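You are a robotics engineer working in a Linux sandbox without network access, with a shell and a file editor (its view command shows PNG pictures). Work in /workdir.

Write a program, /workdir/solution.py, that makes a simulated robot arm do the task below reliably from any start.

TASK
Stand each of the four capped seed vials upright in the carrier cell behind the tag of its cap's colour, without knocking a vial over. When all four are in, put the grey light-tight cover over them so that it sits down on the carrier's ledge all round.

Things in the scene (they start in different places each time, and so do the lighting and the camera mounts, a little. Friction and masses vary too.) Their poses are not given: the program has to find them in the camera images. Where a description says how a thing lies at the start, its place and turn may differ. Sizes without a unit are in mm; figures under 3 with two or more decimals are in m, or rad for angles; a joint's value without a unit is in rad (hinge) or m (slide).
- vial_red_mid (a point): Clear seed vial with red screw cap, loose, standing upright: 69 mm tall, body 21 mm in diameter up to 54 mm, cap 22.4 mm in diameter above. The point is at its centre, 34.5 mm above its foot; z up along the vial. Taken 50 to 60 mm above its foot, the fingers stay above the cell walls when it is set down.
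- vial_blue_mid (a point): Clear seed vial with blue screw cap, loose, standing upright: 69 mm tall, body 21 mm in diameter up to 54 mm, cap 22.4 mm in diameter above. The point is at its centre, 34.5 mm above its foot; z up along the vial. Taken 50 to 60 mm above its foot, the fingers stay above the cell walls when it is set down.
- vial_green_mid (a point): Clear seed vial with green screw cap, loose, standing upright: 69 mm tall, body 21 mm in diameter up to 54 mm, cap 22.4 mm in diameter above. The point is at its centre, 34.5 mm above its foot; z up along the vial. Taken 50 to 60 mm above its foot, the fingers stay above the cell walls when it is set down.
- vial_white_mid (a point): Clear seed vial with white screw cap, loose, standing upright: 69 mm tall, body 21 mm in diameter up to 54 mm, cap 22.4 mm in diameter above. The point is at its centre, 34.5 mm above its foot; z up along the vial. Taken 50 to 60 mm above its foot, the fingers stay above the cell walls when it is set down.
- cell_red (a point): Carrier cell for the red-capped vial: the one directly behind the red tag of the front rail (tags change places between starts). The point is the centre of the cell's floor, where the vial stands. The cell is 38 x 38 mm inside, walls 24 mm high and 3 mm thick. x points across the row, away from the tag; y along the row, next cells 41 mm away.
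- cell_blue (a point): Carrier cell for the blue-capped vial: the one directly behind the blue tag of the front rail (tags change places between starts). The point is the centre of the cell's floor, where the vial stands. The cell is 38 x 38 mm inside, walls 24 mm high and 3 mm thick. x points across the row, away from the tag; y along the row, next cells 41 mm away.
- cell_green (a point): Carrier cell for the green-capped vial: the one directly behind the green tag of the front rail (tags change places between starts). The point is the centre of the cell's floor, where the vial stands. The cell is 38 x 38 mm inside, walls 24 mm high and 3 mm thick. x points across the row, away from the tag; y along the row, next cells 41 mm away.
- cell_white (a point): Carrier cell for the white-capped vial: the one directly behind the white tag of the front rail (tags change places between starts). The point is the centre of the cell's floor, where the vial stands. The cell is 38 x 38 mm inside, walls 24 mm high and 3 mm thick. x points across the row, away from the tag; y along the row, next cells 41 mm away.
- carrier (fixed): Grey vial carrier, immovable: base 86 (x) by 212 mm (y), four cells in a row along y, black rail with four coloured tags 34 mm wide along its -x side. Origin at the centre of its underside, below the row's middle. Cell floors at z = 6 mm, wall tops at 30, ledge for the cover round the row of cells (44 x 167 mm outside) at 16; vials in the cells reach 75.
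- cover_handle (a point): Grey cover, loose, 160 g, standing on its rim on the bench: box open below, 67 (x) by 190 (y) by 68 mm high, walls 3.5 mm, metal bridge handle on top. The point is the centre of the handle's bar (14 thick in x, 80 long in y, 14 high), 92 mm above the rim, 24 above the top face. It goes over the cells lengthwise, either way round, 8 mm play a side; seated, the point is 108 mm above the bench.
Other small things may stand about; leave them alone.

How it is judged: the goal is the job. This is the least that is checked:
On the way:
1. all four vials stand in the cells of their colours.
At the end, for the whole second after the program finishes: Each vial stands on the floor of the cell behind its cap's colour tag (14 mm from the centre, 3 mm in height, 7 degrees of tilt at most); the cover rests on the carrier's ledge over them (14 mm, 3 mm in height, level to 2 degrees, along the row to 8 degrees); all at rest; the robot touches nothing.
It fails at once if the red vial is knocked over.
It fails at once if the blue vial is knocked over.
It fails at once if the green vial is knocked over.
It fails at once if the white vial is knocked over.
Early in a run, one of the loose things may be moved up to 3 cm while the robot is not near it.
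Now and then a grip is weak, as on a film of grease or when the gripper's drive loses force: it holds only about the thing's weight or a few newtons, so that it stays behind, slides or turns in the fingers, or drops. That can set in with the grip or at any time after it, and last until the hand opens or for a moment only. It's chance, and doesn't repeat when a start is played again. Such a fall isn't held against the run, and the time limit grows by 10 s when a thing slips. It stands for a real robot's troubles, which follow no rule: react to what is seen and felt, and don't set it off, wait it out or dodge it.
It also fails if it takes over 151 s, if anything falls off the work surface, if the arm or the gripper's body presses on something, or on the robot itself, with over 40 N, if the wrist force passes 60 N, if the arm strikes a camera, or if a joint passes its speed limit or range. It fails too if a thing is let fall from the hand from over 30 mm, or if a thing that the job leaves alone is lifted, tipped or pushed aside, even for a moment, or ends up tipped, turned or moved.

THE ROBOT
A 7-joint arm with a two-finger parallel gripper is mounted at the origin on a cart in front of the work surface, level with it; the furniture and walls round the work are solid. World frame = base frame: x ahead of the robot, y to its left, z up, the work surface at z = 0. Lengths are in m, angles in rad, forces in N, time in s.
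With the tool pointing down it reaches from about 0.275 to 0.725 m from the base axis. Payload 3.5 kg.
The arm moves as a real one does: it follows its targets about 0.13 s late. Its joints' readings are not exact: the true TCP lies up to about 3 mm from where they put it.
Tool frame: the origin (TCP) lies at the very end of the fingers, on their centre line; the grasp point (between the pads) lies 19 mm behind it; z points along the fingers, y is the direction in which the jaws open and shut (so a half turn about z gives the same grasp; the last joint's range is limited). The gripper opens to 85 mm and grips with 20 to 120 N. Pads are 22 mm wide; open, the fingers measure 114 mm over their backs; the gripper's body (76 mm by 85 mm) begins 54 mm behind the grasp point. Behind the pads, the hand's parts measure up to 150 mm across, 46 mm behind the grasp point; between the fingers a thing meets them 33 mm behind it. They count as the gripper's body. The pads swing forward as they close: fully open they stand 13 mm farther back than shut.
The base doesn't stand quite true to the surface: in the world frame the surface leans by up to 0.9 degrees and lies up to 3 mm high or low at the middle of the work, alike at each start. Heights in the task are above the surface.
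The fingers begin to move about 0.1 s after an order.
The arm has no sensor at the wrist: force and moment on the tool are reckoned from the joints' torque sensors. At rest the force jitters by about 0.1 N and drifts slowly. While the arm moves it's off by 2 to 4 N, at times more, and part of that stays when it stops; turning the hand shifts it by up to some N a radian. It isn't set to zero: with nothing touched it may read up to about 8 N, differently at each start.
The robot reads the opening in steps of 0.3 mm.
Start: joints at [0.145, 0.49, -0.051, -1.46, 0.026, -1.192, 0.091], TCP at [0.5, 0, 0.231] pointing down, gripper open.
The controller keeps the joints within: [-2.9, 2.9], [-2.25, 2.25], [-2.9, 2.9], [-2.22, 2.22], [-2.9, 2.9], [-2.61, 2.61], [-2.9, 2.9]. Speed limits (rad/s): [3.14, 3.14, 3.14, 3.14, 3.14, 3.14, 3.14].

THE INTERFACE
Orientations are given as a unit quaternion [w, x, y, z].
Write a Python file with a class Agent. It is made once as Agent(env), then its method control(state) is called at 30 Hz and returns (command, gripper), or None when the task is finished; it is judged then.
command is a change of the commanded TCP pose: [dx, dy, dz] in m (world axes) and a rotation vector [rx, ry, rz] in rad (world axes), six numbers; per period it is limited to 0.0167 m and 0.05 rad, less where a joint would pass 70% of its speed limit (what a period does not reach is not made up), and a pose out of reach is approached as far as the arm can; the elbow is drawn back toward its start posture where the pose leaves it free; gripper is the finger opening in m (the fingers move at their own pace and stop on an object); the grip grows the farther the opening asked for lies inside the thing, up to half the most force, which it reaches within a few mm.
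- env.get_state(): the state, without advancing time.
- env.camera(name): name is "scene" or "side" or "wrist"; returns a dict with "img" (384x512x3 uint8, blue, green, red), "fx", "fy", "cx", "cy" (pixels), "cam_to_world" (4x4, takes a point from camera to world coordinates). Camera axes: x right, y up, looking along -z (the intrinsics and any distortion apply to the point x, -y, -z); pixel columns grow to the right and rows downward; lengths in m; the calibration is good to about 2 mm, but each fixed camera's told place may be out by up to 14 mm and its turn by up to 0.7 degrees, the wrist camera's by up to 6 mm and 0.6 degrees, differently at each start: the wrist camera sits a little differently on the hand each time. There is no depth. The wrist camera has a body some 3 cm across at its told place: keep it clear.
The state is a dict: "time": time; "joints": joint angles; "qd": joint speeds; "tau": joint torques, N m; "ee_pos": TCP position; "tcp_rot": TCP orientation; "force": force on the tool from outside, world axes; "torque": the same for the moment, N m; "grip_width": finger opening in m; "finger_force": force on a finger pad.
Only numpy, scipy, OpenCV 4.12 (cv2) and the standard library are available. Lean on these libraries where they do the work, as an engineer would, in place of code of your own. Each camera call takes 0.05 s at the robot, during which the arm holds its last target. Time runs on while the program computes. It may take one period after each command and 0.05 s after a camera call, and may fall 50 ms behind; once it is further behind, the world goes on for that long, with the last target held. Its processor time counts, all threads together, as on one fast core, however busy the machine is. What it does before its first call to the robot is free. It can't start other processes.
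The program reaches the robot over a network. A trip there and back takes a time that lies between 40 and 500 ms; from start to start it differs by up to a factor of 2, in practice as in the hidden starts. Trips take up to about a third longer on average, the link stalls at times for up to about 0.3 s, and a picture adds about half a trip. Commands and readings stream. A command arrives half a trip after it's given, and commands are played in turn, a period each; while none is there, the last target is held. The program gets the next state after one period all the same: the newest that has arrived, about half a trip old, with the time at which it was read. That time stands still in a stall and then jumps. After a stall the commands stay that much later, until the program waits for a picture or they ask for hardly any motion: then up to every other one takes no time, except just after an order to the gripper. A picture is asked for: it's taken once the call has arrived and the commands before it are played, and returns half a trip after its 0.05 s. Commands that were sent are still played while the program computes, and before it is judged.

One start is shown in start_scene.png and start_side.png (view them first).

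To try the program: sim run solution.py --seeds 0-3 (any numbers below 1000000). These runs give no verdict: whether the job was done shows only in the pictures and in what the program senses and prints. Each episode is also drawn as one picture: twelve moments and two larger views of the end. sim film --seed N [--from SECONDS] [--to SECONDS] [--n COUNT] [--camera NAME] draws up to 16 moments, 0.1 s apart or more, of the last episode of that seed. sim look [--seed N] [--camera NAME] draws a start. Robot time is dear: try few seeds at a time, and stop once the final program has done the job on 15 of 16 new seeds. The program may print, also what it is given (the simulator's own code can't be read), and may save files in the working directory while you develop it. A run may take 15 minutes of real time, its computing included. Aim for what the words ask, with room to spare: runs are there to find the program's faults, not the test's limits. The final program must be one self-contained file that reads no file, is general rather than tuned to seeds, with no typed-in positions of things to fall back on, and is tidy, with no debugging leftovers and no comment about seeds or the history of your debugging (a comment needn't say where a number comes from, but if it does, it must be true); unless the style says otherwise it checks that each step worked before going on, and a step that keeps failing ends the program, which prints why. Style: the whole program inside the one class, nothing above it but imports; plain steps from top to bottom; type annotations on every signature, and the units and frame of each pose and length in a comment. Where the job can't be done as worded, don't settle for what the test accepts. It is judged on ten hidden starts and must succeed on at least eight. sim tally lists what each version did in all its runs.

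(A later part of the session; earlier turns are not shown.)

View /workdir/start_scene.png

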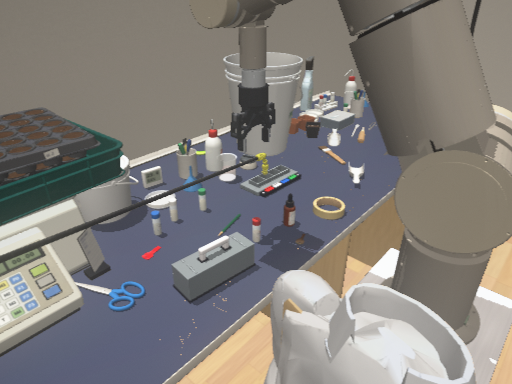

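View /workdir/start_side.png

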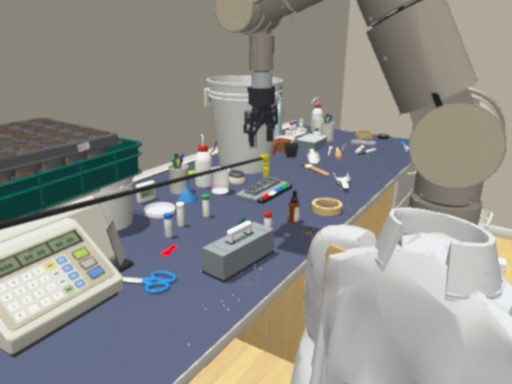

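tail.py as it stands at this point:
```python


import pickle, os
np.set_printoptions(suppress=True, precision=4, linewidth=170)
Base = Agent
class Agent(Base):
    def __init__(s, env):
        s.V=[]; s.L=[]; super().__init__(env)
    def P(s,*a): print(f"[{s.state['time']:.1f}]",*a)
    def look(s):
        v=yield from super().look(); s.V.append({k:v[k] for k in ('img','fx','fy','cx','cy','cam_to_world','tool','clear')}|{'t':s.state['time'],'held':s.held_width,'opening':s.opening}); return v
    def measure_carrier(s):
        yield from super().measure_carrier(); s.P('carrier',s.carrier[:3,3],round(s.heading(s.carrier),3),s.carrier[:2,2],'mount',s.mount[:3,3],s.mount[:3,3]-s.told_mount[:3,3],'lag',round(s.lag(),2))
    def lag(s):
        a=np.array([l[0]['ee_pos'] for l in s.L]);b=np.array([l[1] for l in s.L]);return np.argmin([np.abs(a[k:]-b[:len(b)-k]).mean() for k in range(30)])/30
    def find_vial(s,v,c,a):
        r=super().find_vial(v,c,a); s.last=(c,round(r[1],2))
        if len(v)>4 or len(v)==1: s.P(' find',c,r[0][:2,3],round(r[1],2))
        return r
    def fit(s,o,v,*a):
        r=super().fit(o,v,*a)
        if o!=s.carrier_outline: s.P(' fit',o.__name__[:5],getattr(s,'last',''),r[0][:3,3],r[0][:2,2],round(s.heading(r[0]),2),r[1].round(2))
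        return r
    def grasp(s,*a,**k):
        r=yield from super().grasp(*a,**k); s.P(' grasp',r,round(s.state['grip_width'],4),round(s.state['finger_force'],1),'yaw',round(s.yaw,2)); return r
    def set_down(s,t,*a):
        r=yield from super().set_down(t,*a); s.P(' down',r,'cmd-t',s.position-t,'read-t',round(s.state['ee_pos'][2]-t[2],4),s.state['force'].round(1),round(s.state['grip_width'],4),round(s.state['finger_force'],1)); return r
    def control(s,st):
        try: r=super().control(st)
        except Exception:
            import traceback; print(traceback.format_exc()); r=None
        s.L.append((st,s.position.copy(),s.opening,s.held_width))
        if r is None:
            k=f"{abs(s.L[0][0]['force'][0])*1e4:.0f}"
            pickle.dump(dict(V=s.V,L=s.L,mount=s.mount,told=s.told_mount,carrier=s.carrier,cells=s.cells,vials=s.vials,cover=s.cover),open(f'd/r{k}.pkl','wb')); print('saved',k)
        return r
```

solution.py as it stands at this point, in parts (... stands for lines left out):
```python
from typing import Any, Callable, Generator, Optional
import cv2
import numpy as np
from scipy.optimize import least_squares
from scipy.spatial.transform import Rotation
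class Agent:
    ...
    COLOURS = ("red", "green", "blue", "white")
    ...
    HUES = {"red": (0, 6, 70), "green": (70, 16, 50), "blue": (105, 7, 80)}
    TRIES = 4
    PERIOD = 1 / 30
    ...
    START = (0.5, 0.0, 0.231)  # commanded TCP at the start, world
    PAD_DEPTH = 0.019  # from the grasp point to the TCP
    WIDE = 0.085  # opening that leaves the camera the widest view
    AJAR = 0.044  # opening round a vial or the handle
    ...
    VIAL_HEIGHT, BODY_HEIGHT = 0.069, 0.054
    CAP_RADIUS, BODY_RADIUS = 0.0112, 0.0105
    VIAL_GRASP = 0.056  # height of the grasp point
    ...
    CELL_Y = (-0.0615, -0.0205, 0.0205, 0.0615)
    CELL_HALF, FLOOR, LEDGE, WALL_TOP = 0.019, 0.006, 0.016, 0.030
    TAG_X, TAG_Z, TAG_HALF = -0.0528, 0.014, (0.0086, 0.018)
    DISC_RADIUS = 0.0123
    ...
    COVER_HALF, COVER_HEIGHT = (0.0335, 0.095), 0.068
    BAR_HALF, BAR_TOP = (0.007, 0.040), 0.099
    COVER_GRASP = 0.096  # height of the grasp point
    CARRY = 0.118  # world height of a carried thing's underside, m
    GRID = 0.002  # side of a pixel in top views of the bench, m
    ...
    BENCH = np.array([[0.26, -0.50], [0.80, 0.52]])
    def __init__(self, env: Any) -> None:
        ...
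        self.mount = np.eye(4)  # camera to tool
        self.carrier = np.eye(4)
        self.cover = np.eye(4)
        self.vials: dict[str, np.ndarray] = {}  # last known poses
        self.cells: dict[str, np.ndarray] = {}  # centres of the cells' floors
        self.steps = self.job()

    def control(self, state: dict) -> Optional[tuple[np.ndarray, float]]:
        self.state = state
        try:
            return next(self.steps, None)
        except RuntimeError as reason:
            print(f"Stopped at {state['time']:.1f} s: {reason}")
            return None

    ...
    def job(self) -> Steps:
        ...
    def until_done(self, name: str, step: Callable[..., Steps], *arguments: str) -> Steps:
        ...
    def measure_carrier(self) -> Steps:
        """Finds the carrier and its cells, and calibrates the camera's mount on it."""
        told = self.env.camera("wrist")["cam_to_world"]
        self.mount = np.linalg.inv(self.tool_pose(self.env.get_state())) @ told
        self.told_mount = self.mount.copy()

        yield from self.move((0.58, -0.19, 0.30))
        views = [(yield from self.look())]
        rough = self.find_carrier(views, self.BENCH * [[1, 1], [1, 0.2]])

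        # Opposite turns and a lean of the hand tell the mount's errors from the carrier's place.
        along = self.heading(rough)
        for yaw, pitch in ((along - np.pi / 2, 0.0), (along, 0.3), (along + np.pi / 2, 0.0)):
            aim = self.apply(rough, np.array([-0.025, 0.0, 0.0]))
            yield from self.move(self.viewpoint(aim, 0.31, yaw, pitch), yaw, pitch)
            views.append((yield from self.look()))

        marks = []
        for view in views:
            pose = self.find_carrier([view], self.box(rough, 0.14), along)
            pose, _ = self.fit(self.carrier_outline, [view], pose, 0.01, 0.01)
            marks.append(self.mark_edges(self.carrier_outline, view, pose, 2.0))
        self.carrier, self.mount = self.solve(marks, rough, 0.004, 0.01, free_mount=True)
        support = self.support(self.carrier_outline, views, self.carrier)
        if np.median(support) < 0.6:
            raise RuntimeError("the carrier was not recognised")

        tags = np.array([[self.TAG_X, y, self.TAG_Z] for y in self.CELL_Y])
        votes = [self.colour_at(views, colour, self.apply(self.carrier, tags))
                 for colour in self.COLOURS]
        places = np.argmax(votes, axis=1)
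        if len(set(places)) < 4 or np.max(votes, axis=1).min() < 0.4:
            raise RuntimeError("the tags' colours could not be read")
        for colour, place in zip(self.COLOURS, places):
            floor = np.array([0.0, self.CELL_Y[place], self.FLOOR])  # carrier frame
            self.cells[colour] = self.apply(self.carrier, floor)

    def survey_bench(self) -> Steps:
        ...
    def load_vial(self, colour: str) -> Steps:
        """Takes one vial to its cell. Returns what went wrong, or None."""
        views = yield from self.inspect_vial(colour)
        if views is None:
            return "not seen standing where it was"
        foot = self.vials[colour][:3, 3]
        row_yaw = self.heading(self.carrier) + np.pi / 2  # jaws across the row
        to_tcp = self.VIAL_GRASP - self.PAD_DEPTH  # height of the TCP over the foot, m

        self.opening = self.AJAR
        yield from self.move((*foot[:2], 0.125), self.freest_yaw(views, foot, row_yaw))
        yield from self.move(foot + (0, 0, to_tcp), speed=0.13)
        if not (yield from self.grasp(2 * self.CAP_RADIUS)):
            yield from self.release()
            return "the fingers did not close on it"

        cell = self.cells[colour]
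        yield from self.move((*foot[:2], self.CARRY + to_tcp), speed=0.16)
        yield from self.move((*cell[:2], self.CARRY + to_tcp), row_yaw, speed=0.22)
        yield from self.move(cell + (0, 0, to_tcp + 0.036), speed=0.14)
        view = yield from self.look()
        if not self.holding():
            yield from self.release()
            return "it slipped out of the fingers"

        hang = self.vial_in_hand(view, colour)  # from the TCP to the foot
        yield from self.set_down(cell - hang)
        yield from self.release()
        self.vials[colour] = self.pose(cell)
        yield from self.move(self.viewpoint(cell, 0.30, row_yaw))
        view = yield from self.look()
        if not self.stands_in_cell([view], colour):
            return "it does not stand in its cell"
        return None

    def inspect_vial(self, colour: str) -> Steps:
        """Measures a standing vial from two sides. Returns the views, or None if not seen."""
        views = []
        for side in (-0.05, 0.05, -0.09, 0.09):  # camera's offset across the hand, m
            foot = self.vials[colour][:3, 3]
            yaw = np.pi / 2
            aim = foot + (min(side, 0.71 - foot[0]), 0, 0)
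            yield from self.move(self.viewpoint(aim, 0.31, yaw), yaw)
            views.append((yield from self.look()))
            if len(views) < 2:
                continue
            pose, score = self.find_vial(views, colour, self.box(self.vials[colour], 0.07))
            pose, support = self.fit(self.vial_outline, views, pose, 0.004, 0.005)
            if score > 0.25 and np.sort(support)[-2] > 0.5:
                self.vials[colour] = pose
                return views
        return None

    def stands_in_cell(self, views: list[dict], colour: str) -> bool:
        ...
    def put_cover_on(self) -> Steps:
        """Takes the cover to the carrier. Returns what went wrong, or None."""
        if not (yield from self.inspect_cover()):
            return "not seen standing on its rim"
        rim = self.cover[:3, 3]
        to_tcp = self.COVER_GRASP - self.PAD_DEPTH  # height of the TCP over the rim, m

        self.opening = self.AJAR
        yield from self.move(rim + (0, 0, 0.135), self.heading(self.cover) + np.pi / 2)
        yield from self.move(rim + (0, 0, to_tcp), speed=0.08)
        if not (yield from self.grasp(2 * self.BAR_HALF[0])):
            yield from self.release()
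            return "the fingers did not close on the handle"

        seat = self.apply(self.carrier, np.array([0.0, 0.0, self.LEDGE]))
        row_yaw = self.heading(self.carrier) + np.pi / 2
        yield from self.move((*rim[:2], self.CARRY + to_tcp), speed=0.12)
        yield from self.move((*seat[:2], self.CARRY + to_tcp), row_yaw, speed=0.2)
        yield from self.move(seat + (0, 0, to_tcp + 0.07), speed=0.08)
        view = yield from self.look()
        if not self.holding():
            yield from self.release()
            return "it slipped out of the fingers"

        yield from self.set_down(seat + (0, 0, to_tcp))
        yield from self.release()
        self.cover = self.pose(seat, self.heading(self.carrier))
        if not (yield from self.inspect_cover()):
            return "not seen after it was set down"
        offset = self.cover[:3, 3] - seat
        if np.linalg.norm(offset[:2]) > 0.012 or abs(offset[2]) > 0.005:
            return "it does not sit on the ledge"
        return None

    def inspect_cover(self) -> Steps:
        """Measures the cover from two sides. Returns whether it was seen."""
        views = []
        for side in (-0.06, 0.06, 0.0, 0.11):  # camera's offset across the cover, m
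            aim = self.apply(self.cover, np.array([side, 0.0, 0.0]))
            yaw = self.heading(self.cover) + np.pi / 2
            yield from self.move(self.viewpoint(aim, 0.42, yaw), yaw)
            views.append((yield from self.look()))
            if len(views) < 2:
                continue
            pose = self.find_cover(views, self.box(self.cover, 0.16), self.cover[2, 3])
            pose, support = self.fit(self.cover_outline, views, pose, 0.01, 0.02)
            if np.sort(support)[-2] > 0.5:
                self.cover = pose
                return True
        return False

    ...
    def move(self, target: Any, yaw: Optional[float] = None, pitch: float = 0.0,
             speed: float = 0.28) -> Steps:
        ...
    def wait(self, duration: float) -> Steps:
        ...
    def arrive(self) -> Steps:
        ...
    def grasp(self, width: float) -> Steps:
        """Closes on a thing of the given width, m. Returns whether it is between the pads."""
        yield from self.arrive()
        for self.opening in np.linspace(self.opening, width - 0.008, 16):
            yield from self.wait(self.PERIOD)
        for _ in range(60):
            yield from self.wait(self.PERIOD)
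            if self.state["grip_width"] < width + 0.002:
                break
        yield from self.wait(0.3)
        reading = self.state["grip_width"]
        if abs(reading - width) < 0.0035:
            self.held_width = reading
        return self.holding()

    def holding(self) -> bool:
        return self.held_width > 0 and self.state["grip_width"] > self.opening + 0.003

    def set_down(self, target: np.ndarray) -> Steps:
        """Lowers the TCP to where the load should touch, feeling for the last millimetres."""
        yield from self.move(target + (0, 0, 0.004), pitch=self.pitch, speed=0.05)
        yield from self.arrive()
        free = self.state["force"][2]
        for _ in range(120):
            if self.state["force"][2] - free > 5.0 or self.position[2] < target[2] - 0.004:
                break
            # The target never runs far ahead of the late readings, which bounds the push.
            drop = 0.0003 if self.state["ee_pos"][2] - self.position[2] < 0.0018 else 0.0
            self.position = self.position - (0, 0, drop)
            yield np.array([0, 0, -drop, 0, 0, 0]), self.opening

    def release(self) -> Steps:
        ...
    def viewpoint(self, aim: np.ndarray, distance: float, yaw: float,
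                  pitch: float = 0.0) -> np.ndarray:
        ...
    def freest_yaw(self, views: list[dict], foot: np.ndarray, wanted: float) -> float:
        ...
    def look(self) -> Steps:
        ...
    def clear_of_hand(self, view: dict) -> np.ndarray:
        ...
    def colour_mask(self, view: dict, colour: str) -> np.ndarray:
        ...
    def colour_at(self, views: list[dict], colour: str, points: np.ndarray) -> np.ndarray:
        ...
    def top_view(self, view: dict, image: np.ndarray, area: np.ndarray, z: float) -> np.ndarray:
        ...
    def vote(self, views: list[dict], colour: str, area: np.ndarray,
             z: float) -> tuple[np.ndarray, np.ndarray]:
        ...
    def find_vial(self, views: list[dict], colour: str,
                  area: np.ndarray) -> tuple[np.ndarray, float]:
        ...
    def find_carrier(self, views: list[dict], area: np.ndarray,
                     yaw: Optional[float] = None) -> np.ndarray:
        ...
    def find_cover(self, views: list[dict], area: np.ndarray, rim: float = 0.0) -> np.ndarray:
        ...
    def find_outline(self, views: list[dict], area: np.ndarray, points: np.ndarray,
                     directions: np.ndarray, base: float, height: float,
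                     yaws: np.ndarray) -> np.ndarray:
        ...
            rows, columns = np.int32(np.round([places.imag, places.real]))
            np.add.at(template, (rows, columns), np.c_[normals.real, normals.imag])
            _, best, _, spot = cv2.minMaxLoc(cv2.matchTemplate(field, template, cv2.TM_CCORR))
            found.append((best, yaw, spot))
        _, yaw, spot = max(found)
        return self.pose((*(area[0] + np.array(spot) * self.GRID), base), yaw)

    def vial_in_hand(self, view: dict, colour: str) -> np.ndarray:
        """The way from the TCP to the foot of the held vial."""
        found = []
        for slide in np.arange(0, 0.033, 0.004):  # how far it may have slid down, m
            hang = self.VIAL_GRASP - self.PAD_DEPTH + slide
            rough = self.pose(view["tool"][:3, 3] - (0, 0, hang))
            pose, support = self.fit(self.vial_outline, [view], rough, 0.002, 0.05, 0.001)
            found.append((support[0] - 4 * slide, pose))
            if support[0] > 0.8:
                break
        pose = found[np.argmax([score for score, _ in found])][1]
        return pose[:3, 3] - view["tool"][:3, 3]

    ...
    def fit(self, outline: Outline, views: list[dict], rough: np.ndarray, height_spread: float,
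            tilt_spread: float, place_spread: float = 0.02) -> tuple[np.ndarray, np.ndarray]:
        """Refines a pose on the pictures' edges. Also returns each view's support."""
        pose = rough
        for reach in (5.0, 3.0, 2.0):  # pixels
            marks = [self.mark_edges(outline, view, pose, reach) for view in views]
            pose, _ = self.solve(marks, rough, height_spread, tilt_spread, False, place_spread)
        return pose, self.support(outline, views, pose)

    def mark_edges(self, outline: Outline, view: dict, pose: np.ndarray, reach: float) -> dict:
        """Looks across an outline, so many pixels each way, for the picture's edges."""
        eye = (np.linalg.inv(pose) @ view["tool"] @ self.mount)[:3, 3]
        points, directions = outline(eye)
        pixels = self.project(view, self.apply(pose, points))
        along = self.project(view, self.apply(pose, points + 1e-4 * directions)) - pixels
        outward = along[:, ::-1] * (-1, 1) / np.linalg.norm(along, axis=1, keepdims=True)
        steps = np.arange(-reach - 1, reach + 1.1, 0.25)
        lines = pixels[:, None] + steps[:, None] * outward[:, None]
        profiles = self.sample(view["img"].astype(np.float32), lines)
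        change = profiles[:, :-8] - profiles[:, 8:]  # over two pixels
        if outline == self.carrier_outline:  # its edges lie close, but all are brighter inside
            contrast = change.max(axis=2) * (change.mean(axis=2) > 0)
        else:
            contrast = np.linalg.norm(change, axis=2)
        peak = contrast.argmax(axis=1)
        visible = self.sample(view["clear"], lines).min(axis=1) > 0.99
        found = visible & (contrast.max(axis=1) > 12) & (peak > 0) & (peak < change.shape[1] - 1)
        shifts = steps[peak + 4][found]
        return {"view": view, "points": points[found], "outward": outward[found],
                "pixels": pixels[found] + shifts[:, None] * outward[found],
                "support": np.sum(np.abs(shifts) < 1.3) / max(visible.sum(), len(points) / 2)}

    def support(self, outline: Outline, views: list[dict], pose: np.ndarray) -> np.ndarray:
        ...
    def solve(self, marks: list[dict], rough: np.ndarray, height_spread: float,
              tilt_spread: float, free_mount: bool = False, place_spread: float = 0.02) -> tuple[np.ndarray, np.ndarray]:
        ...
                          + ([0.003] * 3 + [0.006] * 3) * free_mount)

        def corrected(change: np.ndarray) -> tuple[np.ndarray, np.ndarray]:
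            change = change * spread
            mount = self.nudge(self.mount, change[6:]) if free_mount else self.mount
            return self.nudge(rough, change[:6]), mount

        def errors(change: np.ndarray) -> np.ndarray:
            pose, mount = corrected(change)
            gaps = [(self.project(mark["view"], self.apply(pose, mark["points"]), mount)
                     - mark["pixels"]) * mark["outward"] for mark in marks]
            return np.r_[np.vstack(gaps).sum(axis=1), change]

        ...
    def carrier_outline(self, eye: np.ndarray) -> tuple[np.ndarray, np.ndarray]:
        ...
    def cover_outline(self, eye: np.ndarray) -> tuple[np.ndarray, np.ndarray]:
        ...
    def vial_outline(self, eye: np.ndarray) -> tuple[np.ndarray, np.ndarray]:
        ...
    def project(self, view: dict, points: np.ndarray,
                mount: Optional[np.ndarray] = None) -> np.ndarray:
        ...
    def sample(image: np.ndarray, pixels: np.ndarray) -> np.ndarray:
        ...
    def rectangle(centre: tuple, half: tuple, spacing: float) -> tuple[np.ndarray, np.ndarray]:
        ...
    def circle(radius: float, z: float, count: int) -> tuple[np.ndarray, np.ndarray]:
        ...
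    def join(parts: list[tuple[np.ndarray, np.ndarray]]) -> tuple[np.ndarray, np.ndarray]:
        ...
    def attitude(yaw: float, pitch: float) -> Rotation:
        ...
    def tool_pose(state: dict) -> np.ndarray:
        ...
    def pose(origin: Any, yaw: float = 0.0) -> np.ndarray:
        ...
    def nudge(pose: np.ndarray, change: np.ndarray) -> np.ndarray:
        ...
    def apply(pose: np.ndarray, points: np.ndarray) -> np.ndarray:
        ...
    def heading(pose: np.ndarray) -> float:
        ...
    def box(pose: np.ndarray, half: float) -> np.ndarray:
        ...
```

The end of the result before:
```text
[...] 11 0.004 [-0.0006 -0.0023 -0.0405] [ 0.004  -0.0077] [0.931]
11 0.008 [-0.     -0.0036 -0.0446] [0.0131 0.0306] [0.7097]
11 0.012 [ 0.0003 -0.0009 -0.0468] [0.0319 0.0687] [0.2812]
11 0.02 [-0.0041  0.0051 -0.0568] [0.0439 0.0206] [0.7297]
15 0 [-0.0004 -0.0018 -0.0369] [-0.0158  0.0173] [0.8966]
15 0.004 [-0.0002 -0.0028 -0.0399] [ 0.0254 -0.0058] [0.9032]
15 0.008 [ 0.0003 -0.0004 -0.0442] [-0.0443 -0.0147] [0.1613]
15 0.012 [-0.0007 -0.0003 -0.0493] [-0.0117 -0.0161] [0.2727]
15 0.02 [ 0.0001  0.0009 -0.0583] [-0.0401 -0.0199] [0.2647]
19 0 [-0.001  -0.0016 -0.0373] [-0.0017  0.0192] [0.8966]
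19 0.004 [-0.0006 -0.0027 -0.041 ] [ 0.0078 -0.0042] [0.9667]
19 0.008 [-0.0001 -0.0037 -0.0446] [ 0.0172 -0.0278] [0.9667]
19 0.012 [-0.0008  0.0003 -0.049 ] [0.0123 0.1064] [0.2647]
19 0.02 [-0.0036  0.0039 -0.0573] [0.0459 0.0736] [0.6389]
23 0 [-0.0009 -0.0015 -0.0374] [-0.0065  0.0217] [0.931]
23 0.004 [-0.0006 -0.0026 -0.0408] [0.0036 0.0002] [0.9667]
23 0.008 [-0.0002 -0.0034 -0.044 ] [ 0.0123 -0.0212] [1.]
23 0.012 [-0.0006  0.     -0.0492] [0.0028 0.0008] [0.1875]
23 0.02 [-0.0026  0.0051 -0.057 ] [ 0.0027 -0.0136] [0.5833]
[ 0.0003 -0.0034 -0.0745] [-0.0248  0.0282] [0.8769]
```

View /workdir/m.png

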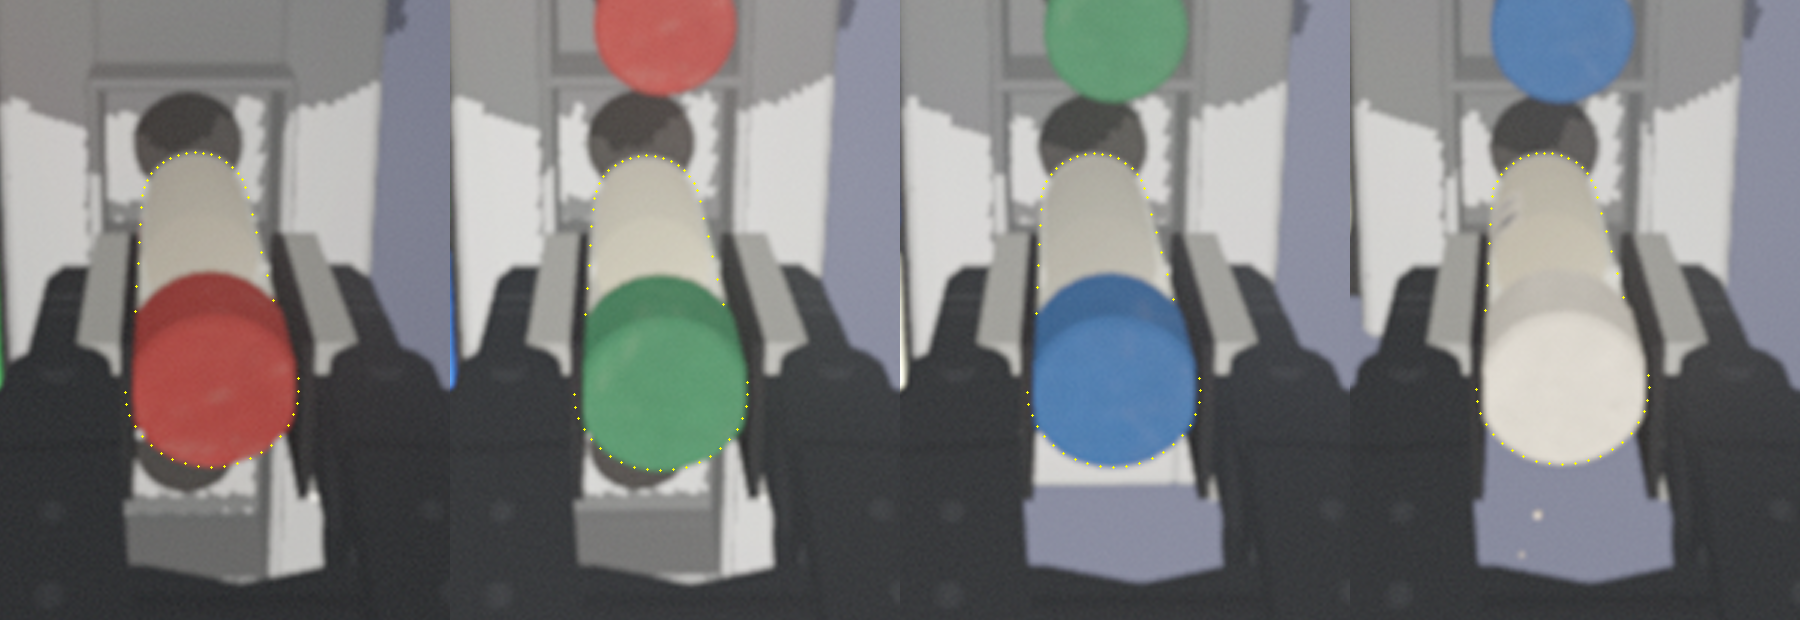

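```bash
cd /workdir; python3 - <<'E'
import re
s=open('solution.py').read()
def rep(a,b):
    global s
    assert s.count(a)==1,a
    s=s.replace(a,b)
def cut(a,b,new):
    global s
    i=s.index(a);j=s.index(b,i);s=s[:i]+new+s[j:]
cut("    def vial_in_hand","    def mark_edges",'''    def find_in_hand(self, view: dict, outline: Outline, grasp: float) -> np.ndarray:
        """Pose of the held thing, which was taken at a height over its base and may have slid."""
        fits = []
        for slide in np.arange(0, 0.029, 0.004):
            drop = grasp - self.PAD_DEPTH + slide
            rough = self.pose(view["tool"][:3, 3] - (0, 0, drop), self.yaw - np.pi / 2)
            pose, support = self.fit(outline, [view], rough, (0.0005, 0.004, 0.05), pivot=grasp)
            fits.append((support[0], pose))
            if support[0] > 0.8:
                break
        return fits[np.argmax([support for support, _ in fits])][1]

    # ---------------------------------------------------------------- fitting outlines

    def fit(self, outline: Outline, views: list[dict], rough: np.ndarray, doubt: tuple,
            pivot: float = 0.0) -> tuple[np.ndarray, np.ndarray]:
        """Refines a pose on the pictures' edges. Also returns each view's support."""
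        pose = rough
        for reach in (5.0, 3.0, 2.0):  # pixels
            marks = [self.mark_edges(outline, view, pose, reach) for view in views]
            pose, _ = self.solve(marks, rough, doubt, pivot)
        return pose, self.support(outline, views, pose)

''')
cut("    def solve","        def errors",'''    def solve(self, marks: list[dict], rough: np.ndarray, doubt: tuple, pivot: float = 0.0,
              free_mount: bool = False) -> tuple[np.ndarray, np.ndarray]:
        """The pose and the camera mount that best explain the marked edges.

        doubt is the rough pose's expected error sideways (m), in height (m) and in tilt (rad),
        at the point of the thing's axis that lies the height pivot over its base.
        """
        place, height, tilt = doubt
        spread = np.array([place, place, height, tilt, tilt, 0.1]
                          + ([0.003] * 3 + [0.006] * 3) * free_mount)
        at_pivot, to_base = rough @ self.pose((0, 0, pivot)), self.pose((0, 0, -pivot))

        def corrected(change: np.ndarray) -> tuple[np.ndarray, np.ndarray]:
            change = change * spread
            mount = self.nudge(self.mount, change[6:]) if free_mount else self.mount
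            return self.nudge(at_pivot, change[:6]) @ to_base, mount

''')
rep("[view], pose, 0.01, 0.01)","[view], pose, (0.02, 0.01, 0.01))")
rep("rough, 0.004, 0.01, free","rough, (0.02, 0.004, 0.01), free")
rep("views, pose, 0.004, 0.005)","views, pose, (0.02, 0.004, 0.005))")
rep("views, pose, 0.01, 0.02)","views, pose, (0.02, 0.01, 0.02))")
rep("""        hang = self.vial_in_hand(view, colour)  # from the TCP to the foot
        yield from self.set_down(cell - hang)
""","""        held = self.find_in_hand(view, self.vial_outline, self.VIAL_GRASP)
        yield from self.set_down(np.linalg.inv(view["tool"]) @ held, cell)
""")
rep("""        yield from self.set_down(seat + (0, 0, to_tcp))
""","""        held = self.find_in_hand(view, self.cover_outline, self.COVER_GRASP)
        yield from self.set_down(np.linalg.inv(view["tool"]) @ held, seat)
""")
cut("    def set_down","        yield from self.arrive()\n        free",'''    def set_down(self, held: np.ndarray, seat: np.ndarray) -> Steps:
        """Stands the load, whose pose is in the tool frame, on a point, feeling for the touch."""
        pitch = np.arctan2(-held[0, 2], -held[2, 2])  # the hand's lean that rights the load
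        pitch *= abs(pitch) > 0.06
        target = seat - self.attitude(self.yaw, pitch).apply(held[:3, 3])
        if pitch or np.linalg.norm(target[:2] - self.position[:2]) > 0.004:
            yield from self.move((*target[:2], self.position[2]), pitch=pitch, speed=0.05)
        yield from self.move(target + (0, 0, 0.004), pitch=pitch, speed=0.05)
''')
rep("target[2] - 0.004:","target[2] - 0.006:")
open('solution.py','w').write(s)
t=open('tail.py').read()
t=t.replace("def fit(s,o,v,*a):\n        r=super().fit(o,v,*a)","def fit(s,o,v,*a,**k):\n        r=super().fit(o,v,*a,**k)").replace("if o!=s.carrier_outline:","if o!=s.carrier_outline and len(v)>1:")
i=t.index("    def set_down");j=t.index("    def control")
t=t[:i]+'''    def find_in_hand(s,v,o,g):
        r=super().find_in_hand(v,o,g); s.sup=s.support(o,[v],r).round(2); return r
    def set_down(s,h,seat,*a):
        r=yield from super().set_down(h,seat,*a); s.P(' down',r,'held',h[:3,3],h[:2,2],s.sup,'touch',(s.apply(s.tool_pose(s.state),h[:3,3])-seat),round(s.state['grip_width'],4),round(s.state['finger_force'],1)); return r
'''+t[j:]
open('tail.py','w').write(t)
E
cat solution.py tail.py > dbg.py; sim run dbg.py --seeds 2-5
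```

```text
seed 2: ran (84.45 s, 1.58 s of it while the program computed)
  peaks (forces smoothed over 0.04 s; joint_speed as a share of its limit): {'wrist_N': 18.9, 'joint_speed': 0.45}
  printed:
    [8.9] carrier [ 0.5213 -0.2454 -0.0003] -0.288 [-0.0003  0.0033] mount [ 0.072  -0.0127 -0.1438] [ 0.005  -0.0018 -0.0009] lag 0.27
    [16.5]  find red [0.55  0.154] 0.93
    [16.5]  find green [ 0.46  -0.028] 0.95
    [16.5]  find blue [0.426 0.006] 0.95
    [16.5]  find white [0.668 0.004] 0.85
    [20.2]  fit vial_ ('red', 0.96) [ 0.5507  0.1527 -0.0034] [0.0011 0.0031] 0.11 [0.9 0.9]
    [22.7]  grasp True 0.0205 58.6 yaw 1.32
    [28.2]  down None held [-0.0016 -0.0006  0.0379] [ 0.0227 -0.0088] [0.97] touch [ 0.0002 -0.0002 -0.0003] 0.0205 59.1
    [30.4]  find red [ 0.5292 -0.2258] 0.99
    [33.2]  fit vial_ ('green', 1.0) [ 0.4583 -0.0302 -0.0019] [-0.0013  0.005 ] 0.22 [0.92 0.94]
    [35.9]  grasp True 0.0205 58.7 yaw 2.2
    [40.7]  down None held [-0.0013 -0.0013  0.0376] [0.0193 0.0065] [0.97] touch [ 0.     -0.0002  0.0001] 0.0205 59.2
    [42.9]  find green [ 0.5058 -0.3044] 0.99
    [45.8]  fit vial_ ('blue', 1.0) [ 0.4256  0.0037 -0.0037] [-0.0004  0.0082] 0.01 [0.94 0.92]
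    [48.3]  grasp True 0.0205 58.4 yaw 1.32
    [53.4]  down None held [-0.0015 -0.0006  0.0359] [0.025  0.0066] [0.93] touch [ 0.0001 -0.0003 -0.0005] 0.0205 59.1
    [55.5]  find blue [ 0.5175 -0.2651] 0.99
    [58.3]  fit vial_ ('white', 0.92) [ 0.6668  0.0023 -0.0033] [0.001  0.0085] -0.0 [0.92 0.98]
    [60.6]  grasp True 0.0205 58.7 yaw 1.31
    [65.6]  down None held [-0.001  -0.0009  0.0384] [0.0146 0.002 ] [1.] touch [ 0.0001 -0.0001 -0.0014] 0.0205 58.9
    [67.7]  find white [ 0.5528 -0.2265] 0.5
    67.7 s, white vial: it does not stand in its cell
    [69.8]  fit vial_ ('white', 0.44) [ 0.5345 -0.1498  0.0025] [-0.0233  0.0009] -0.0 [0.02 0.44]
    [71.1]  fit vial_ ('white', 0.42) [ 0.5312 -0.1539  0.001 ] [-0.0009 -0.0009] -0.0 [0.34 0.21 0.25]
    [72.5]  fit vial_ ('white', 0.38) [ 0.5403 -0.1547 -0.0005] [-0.0324  0.0025] -0.01 [0.37 0.13 0.48 0.19]
    72.5 s, white vial: not seen standing where it was
    [75.0]  fit vial_ ('white', 0.44) [ 0.5329 -0.1495  0.0024] [-0.0008  0.0015] 0.0 [0.06 0.4 ]
    [76.3]  fit vial_ ('white', 0.41) [ 0.5312 -0.153   0.0016] [-0.0009 -0.0172] -0.0 [0.27 0.21 0.19]
    [77.8]  fit vial_ ('white', 0.38) [ 0.5388 -0.1553  0.006 ] [-0.0512  0.0059] -0.02 [0.4  0.12 0.53 0.19]
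    77.8 s, white vial: not seen standing where it was
    [80.2]  fit vial_ ('white', 0.44) [ 0.5322 -0.1493 -0.0006] [-0.0014  0.0002] -0.0 [0.04 0.4 ]
    [81.5]  fit vial_ ('white', 0.42) [ 0.5314 -0.1528  0.0024] [-0.0013 -0.0235] -0.0 [0.29 0.21 0.21]
    [83.0]  fit vial_ ('white', 0.38) [ 0.5401 -0.1552 -0.0003] [-0.0305  0.0084] -0.01 [0.42 0.08 0.56 0.21]
    83.0 s, white vial: not seen standing where it was
    Stopped at 83.0 s: white vial failed 4 times, lastly: not seen standing where it was
    saved 1174
seed 3: ran (99.14 s, 2.65 s of it while the program computed)
  peaks (forces smoothed over 0.04 s; joint_speed as a share of its limit): {'wrist_N': 14.37, 'joint_speed': 0.46}
  printed:
    [8.4] carrier [ 0.5442 -0.3279 -0.0007] 0.06 [-0.002   0.0012] mount [ 0.0673 -0.012  -0.14  ] [ 0.0002 -0.001   0.0029] lag 0.23
    [15.8]  find red [0.564 0.216] 0.94
    [15.8]  find green [ 0.456 -0.026] 0.96
    [15.8]  find blue [ 0.602 -0.176] 0.62
    [15.8]  find white [0.416 0.066] 0.83
    [19.4]  fit vial_ ('red', 0.95) [ 0.5649  0.2149 -0.006 ] [0.0026 0.0047] -0.0 [0.98 1.  ]
    [21.7]  grasp True 0.0205 58.7 yaw 1.67
    [28.0]  down None held [-0.0012 -0.0004  0.0389] [0.021  0.0019] [1.] touch [ 0.0003 -0.0003 -0.0013] 0.0205 59.0
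    [29.9]  find red [ 0.5474 -0.3484] 0.99
    [32.8]  fit vial_ ('green', 0.98) [ 0.4545 -0.0277 -0.0038] [0.0014 0.0076] -0.0 [0.98 0.94]
    [35.2]  grasp True 0.0205 58.6 yaw 1.6
    [40.3]  down None held [-0.0014 -0.0002  0.0368] [ 0.0246 -0.0022] [1.] touch [-0.     -0.0001 -0.0003] 0.0205 58.9
    [42.3]  find green [ 0.5499 -0.3893] 0.99
    [44.8]  fit vial_ ('blue', 0.99) [ 0.6017 -0.1778 -0.004 ] [0.0011 0.0072] -0.0 [0.94 0.98]
    [47.2]  grasp True 0.0205 58.5 yaw 1.28
    [51.3]  down None held [-0.0016 -0.0002  0.0357] [ 0.0265 -0.0037] [1.] touch [-0.0001 -0.0002 -0.0009] 0.0205 59.1
    [53.3]  find blue [ 0.5425 -0.2665] 0.99
    [56.3]  fit vial_ ('white', 0.86) [ 0.4149  0.0647 -0.0033] [0.0002 0.0048] -0.0 [1.   0.98]
    [58.6]  grasp True 0.0205 58.7 yaw 1.64
    [63.9]  down None held [-0.0014 -0.0005  0.0372] [0.0243 0.003 ] [1.] touch [ 0.0002 -0.0003  0.    ] 0.0205 58.9
    [65.9]  find white [ 0.5449 -0.3055] 0.59
    [69.9]  fit cover ('white', 0.59) [ 0.3642  0.2941 -0.007 ] [0.0162 0.0099] 0.23 [0.94 0.74]
    [72.7]  grasp True 0.0128 60.2 yaw 1.8
    [80.4]  down None held [-0.0016 -0.0008  0.077 ] [0.0124 0.0077] [0.94] touch [ 0.0002 -0.0002 -0.0013] 0.0128 60.4
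    [83.8]  fit cover ('white', 0.59) [ 0.5468 -0.323   0.0214] [-0.042  -0.0531] 0.08 [0.72 0.57]
    83.8 s, cover: it does not sit on the ledge
    [86.1]  fit cover ('white', 0.59) [ 0.5439 -0.3243  0.0232] [-0.0011  0.053 ] 0.06 [0.54 0.68]
    [89.0]  grasp True 0.0124 60.4 yaw 1.64
    [93.2]  down None held [-0.0038 -0.0002  0.0872] [0.0083 0.0008] [0.91] touch [ 0.      0.     -0.0016] 0.0124 60.0
    [96.5]  fit cover ('white', 0.59) [ 0.5445 -0.3264  0.0168] [ 0.0086 -0.0098] 0.07 [0.79 0.45]
    [97.5]  fit cover ('white', 0.59) [ 0.5439 -0.3265  0.0168] [ 0.0222 -0.0011] 0.07 [0.93 0.42 0.68]
    Done at 97.5 s: four vials in their cells, cover seated.
    saved 9558
seed 4: ran (90.35 s, 2.12 s of it while the program computed)
  peaks (forces smoothed over 0.04 s; joint_speed as a share of its limit): {'wrist_N': 13.47, 'joint_speed': 0.49}
  printed:
    [8.8] carrier [ 0.5997 -0.2512 -0.003 ] -0.292 [-0.0011  0.005 ] mount [ 0.0666 -0.0106 -0.1454] [-0.0005  0.0004 -0.0026] lag 0.23
    [16.1]  find red [ 0.486 -0.03 ] 0.81
    [16.1]  find green [0.602 0.004] 0.97
    [16.1]  find blue [0.64 0.19] 0.61
    [16.1]  find white [0.652 0.052] 0.87
    [19.5]  fit vial_ ('red', 0.67) [ 0.4855 -0.033  -0.0041] [0.002  0.0073] -0.14 [0.9  0.57]
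    [21.9]  grasp True 0.0205 58.7 yaw 1.33
    [26.5]  down None held [-0.0018  0.0001  0.0377] [ 0.0291 -0.0087] [0.89] touch [ 0.0002 -0.0003 -0.0006] 0.0205 59.0
    [28.6]  find red [ 0.6076 -0.2315] 0.99
    [31.2]  fit vial_ ('green', 1.0) [ 0.6018  0.0014 -0.0058] [0.0009 0.0072] 0.22 [0.88 0.92]
    [33.5]  grasp True 0.0205 58.6 yaw 1.31
    [38.7]  down None held [-0.0015 -0.0003  0.0381] [0.0266 0.003 ] [0.9] touch [ 0.0003 -0.     -0.0012] 0.0205 58.9
    [40.7]  find green [ 0.5958 -0.2708] 0.99
    [44.0]  fit vial_ ('blue', 0.99) [ 0.6421  0.1895 -0.0083] [0.0013 0.0066] -0.18 [0.88 0.96]
    [46.3]  grasp True 0.0205 58.7 yaw 1.25
    [51.8]  down None held [-0.0012  0.0001  0.0381] [ 0.0214 -0.0003] [1.] touch [ 0.     -0.     -0.0023] 0.0205 59.1
    [53.9]  find blue [ 0.6194 -0.1902] 0.96
    [56.5]  fit vial_ ('white', 0.9) [ 0.6512  0.0499 -0.006 ] [0.0016 0.0092] 0.02 [0.94 0.98]
    [58.8]  grasp True 0.0218 10.1 yaw 1.3
    60.6 s, white vial: it slipped out of the fingers
    [62.7]  fit vial_ ('white', 0.91) [ 0.6504  0.0488 -0.0063] [0.0015 0.0088] -0.12 [0.96 1.  ]
    [65.0]  grasp True 0.0205 58.7 yaw 1.3
    [70.4]  down None held [-0.0012 -0.0003  0.0383] [0.0214 0.0052] [0.89] touch [ 0.0001 -0.0003 -0.001 ] 0.0205 59.1
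    [72.5]  find white [ 0.584 -0.31 ] 0.71
    [76.0]  fit cover ('white', 0.71) [ 0.4208  0.1206 -0.0077] [ 0.0032 -0.0007] 0.41 [1.   0.99]
    [78.8]  grasp True 0.0131 59.9 yaw 1.98
    [85.5]  down None held [-0.003  -0.0003  0.0759] [0.0211 0.0045] [0.78] touch [-0.    -0.    -0.001] 0.0131 60.2
    [88.6]  fit cover ('white', 0.71) [ 0.6008 -0.2449  0.0169] [-0.0103 -0.0808] -0.26 [0.87 0.77]
    Done at 88.6 s: four vials in their cells, cover seated.
    saved 30689
seed 5: stopped at 124.56 s: the program stopped with an error, or used up its computing time (124.56 s, 3.32 s of it while the program computed)
  peaks (forces smoothed over 0.04 s; joint_speed as a share of its limit): {'wrist_N': 13.51, 'joint_speed': 0.67}
  printed:
    Traceback (most recent call last):
      File "/workdir/dbg.py", line 706, in control
        pickle.dump(dict(V=s.V,L=s.L,mount=s.mount,told=s.told_mount,carrier=s.carrier,cells=s.cells,vials=s.vials,cover=s.cover),open(f'd/r{k}.pkl','wb')); print('saved',k)
        ~~~~~~~~~~~^^^^^^^^^^^^^^^^^^^^^^^^^^^^^^^^^^^^^^^^^^^^^^^^^^^^^^^^^^^^^^^^^^^^^^^^^^^^^^^^^^^^^^^^^^^^^^^^^^^^^^^^^^^^^^^^^^^^^^^^^^^^^^^^^^^^^^^^
    OSError: [Errno 27] File too large
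    [8.6] carrier [ 0.6233 -0.1984 -0.0041] -0.16 [0.0024 0.0036] mount [ 0.0635 -0.0122 -0.1427] [-0.0036 -0.0012  0.0002] lag 0.23
    [15.8]  find red [0.66  0.218] 0.91
    [15.8]  find green [0.694 0.11 ] 0.88
    [15.8]  find blue [0.668 0.036] 0.92
    [15.8]  find white [ 0.414 -0.08 ] 0.85
    [19.3]  fit vial_ ('red', 0.95) [ 0.6632  0.217  -0.0095] [-0.0012  0.0216] 0.03 [0.96 0.98]
    [21.7]  grasp True 0.0205 58.5 yaw 1.45
    [27.7]  down None held [-0.0004 -0.0003  0.0392] [0.0074 0.0015] [0.93] touch [-0.0001  0.0005 -0.0034] 0.0205 58.8
    [29.6]  find red [ 0.6155 -0.2571] 0.99
    [32.4]  fit vial_ ('green', 0.99) [ 0.6963  0.1106 -0.01  ] [0.0001 0.0065] 0.01 [0.92 0.98]
    [35.4]  grasp True 0.0221 7.6 yaw 0.51
    37.1 s, green vial: it slipped out of the fingers
    [39.6]  fit vial_ ('green', 0.95) [ 0.6955  0.1103 -0.0104] [0.0002 0.0043] -0.0 [0.92 0.95]
    [42.6]  grasp True 0.0205 58.5 yaw 0.51
    [47.7]  down None held [-0.0016 -0.0003  0.0351] [ 0.0251 -0.0051] [1.] touch [-0.0002  0.0004 -0.0044] 0.0221 4.9
    [49.6]  find green [ 0.6331 -0.1356] 0.95
    [52.0]  fit vial_ ('blue', 0.97) [ 0.6689  0.0346 -0.0088] [0.0003 0.0065] -0.01 [0.92 0.96]
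    [54.3]  grasp True 0.0205 58.9 yaw 1.45
    [59.0]  down None held [-0.0012 -0.0004  0.0369] [ 0.0201 -0.    ] [0.93] touch [-0.0001  0.0002 -0.0018] 0.0205 58.9
    [61.0]  find blue [ 0.6286 -0.1761] 0.98
    [63.6]  fit vial_ ('white', 0.94) [ 0.4142 -0.0827 -0.0039] [0.0004 0.006 ] -0.18 [0.98 0.92]
    [66.0]  grasp True 0.0205 58.5 yaw 1.37
    [70.4]  down None held [-0.0019 -0.0001  0.037 ] [ 0.0315 -0.0071] [0.96] touch [-0.0002  0.0004  0.0003] 0.0205 59.0
    [72.4]  find white [ 0.6221 -0.2166] 0.72
    [76.0]  fit cover ('white', 0.72) [ 0.4564  0.2367 -0.0096] [0.0039 0.0073] -0.09 [0.97 0.89]
    [78.8]  grasp True 0.0131 59.6 yaw 1.48
    [85.6]  down None held [-0.0027 -0.0006  0.0761] [0.0279 0.0047] [0.88] touch [-0.0005  0.0005 -0.0013] 0.0131 60.2
    [88.9]  fit cover ('white', 0.72) [ 0.626 -0.19   0.02 ] [-0.0614 -0.11  ] -0.13 [0.81 0.71]
    88.9 s, cover: it does not sit on the ledge
    [90.9]  fit cover ('white', 0.72) [ 0.6257 -0.188   0.0245] [-0.0665 -0.105 ] -0.14 [0.76 0.71]
    [93.7]  grasp True 0.0121 62.6 yaw 1.44
    [97.8]  down None held [-0.0036 -0.0003  0.0908] [0.0363 0.0031] [0.75] touch [-0.0003  0.0005 -0.0006] 0.0121 62.1
    [100.8]  fit cover ('white', 0.72) [ 0.6236 -0.1961  0.0237] [-0.0504 -0.0546] -0.15 [0.78 0.6 ]
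    100.8 s, cover: it does not sit on the ledge
    [102.9]  fit cover ('white', 0.72) [ 0.6231 -0.1937  0.0298] [-0.0566 -0.0429] -0.16 [0.76 0.66]
    [105.6]  grasp True 0.0115 59.9 yaw 1.41
    [109.7]  down None held [-0.0019 -0.0002  0.0971] [0.0215 0.003 ] [0.75] touch [-0.0003  0.0005 -0.0015] 0.0115 59.6
    [112.7]  fit cover ('white', 0.72) [ 0.6244 -0.2001  0.0195] [-0.0656 -0.1099] -0.14 [0.78 0.72]
    112.7 s, cover: it does not sit on the ledge
    [114.8]  fit cover ('white', 0.72) [ 0.6214 -0.197   0.0306] [-0.0376 -0.002 ] -0.16 [0.78 0.59]
    [117.5]  grasp True 0.0115 60.2 yaw 1.41
    [121.5]  down None held [-0.0016 -0.0001  0.0984] [0.0168 0.0016] [0.75] touch [-0.0003  0.0005 -0.002 ] 0.0115 59.8
    [124.5]  fit cover ('white', 0.72) [ 0.6249 -0.1996  0.0196] [-0.0749 -0.1063] -0.14 [0.78 0.7 ]
    124.5 s, cover: it does not sit on the ledge
    Stopped at 124.5 s: cover failed 4 times, lastly: it does not sit on the ledge
seed 2 drawn, picture: /workdir/pics/film_7_2.png
seed 3 drawn, picture: /workdir/pics/film_7_3.png
seed 4 drawn, picture: /workdir/pics/film_7_4.png
seed 5 drawn, picture: /workdir/pics/film_7_5.png
4 run
```

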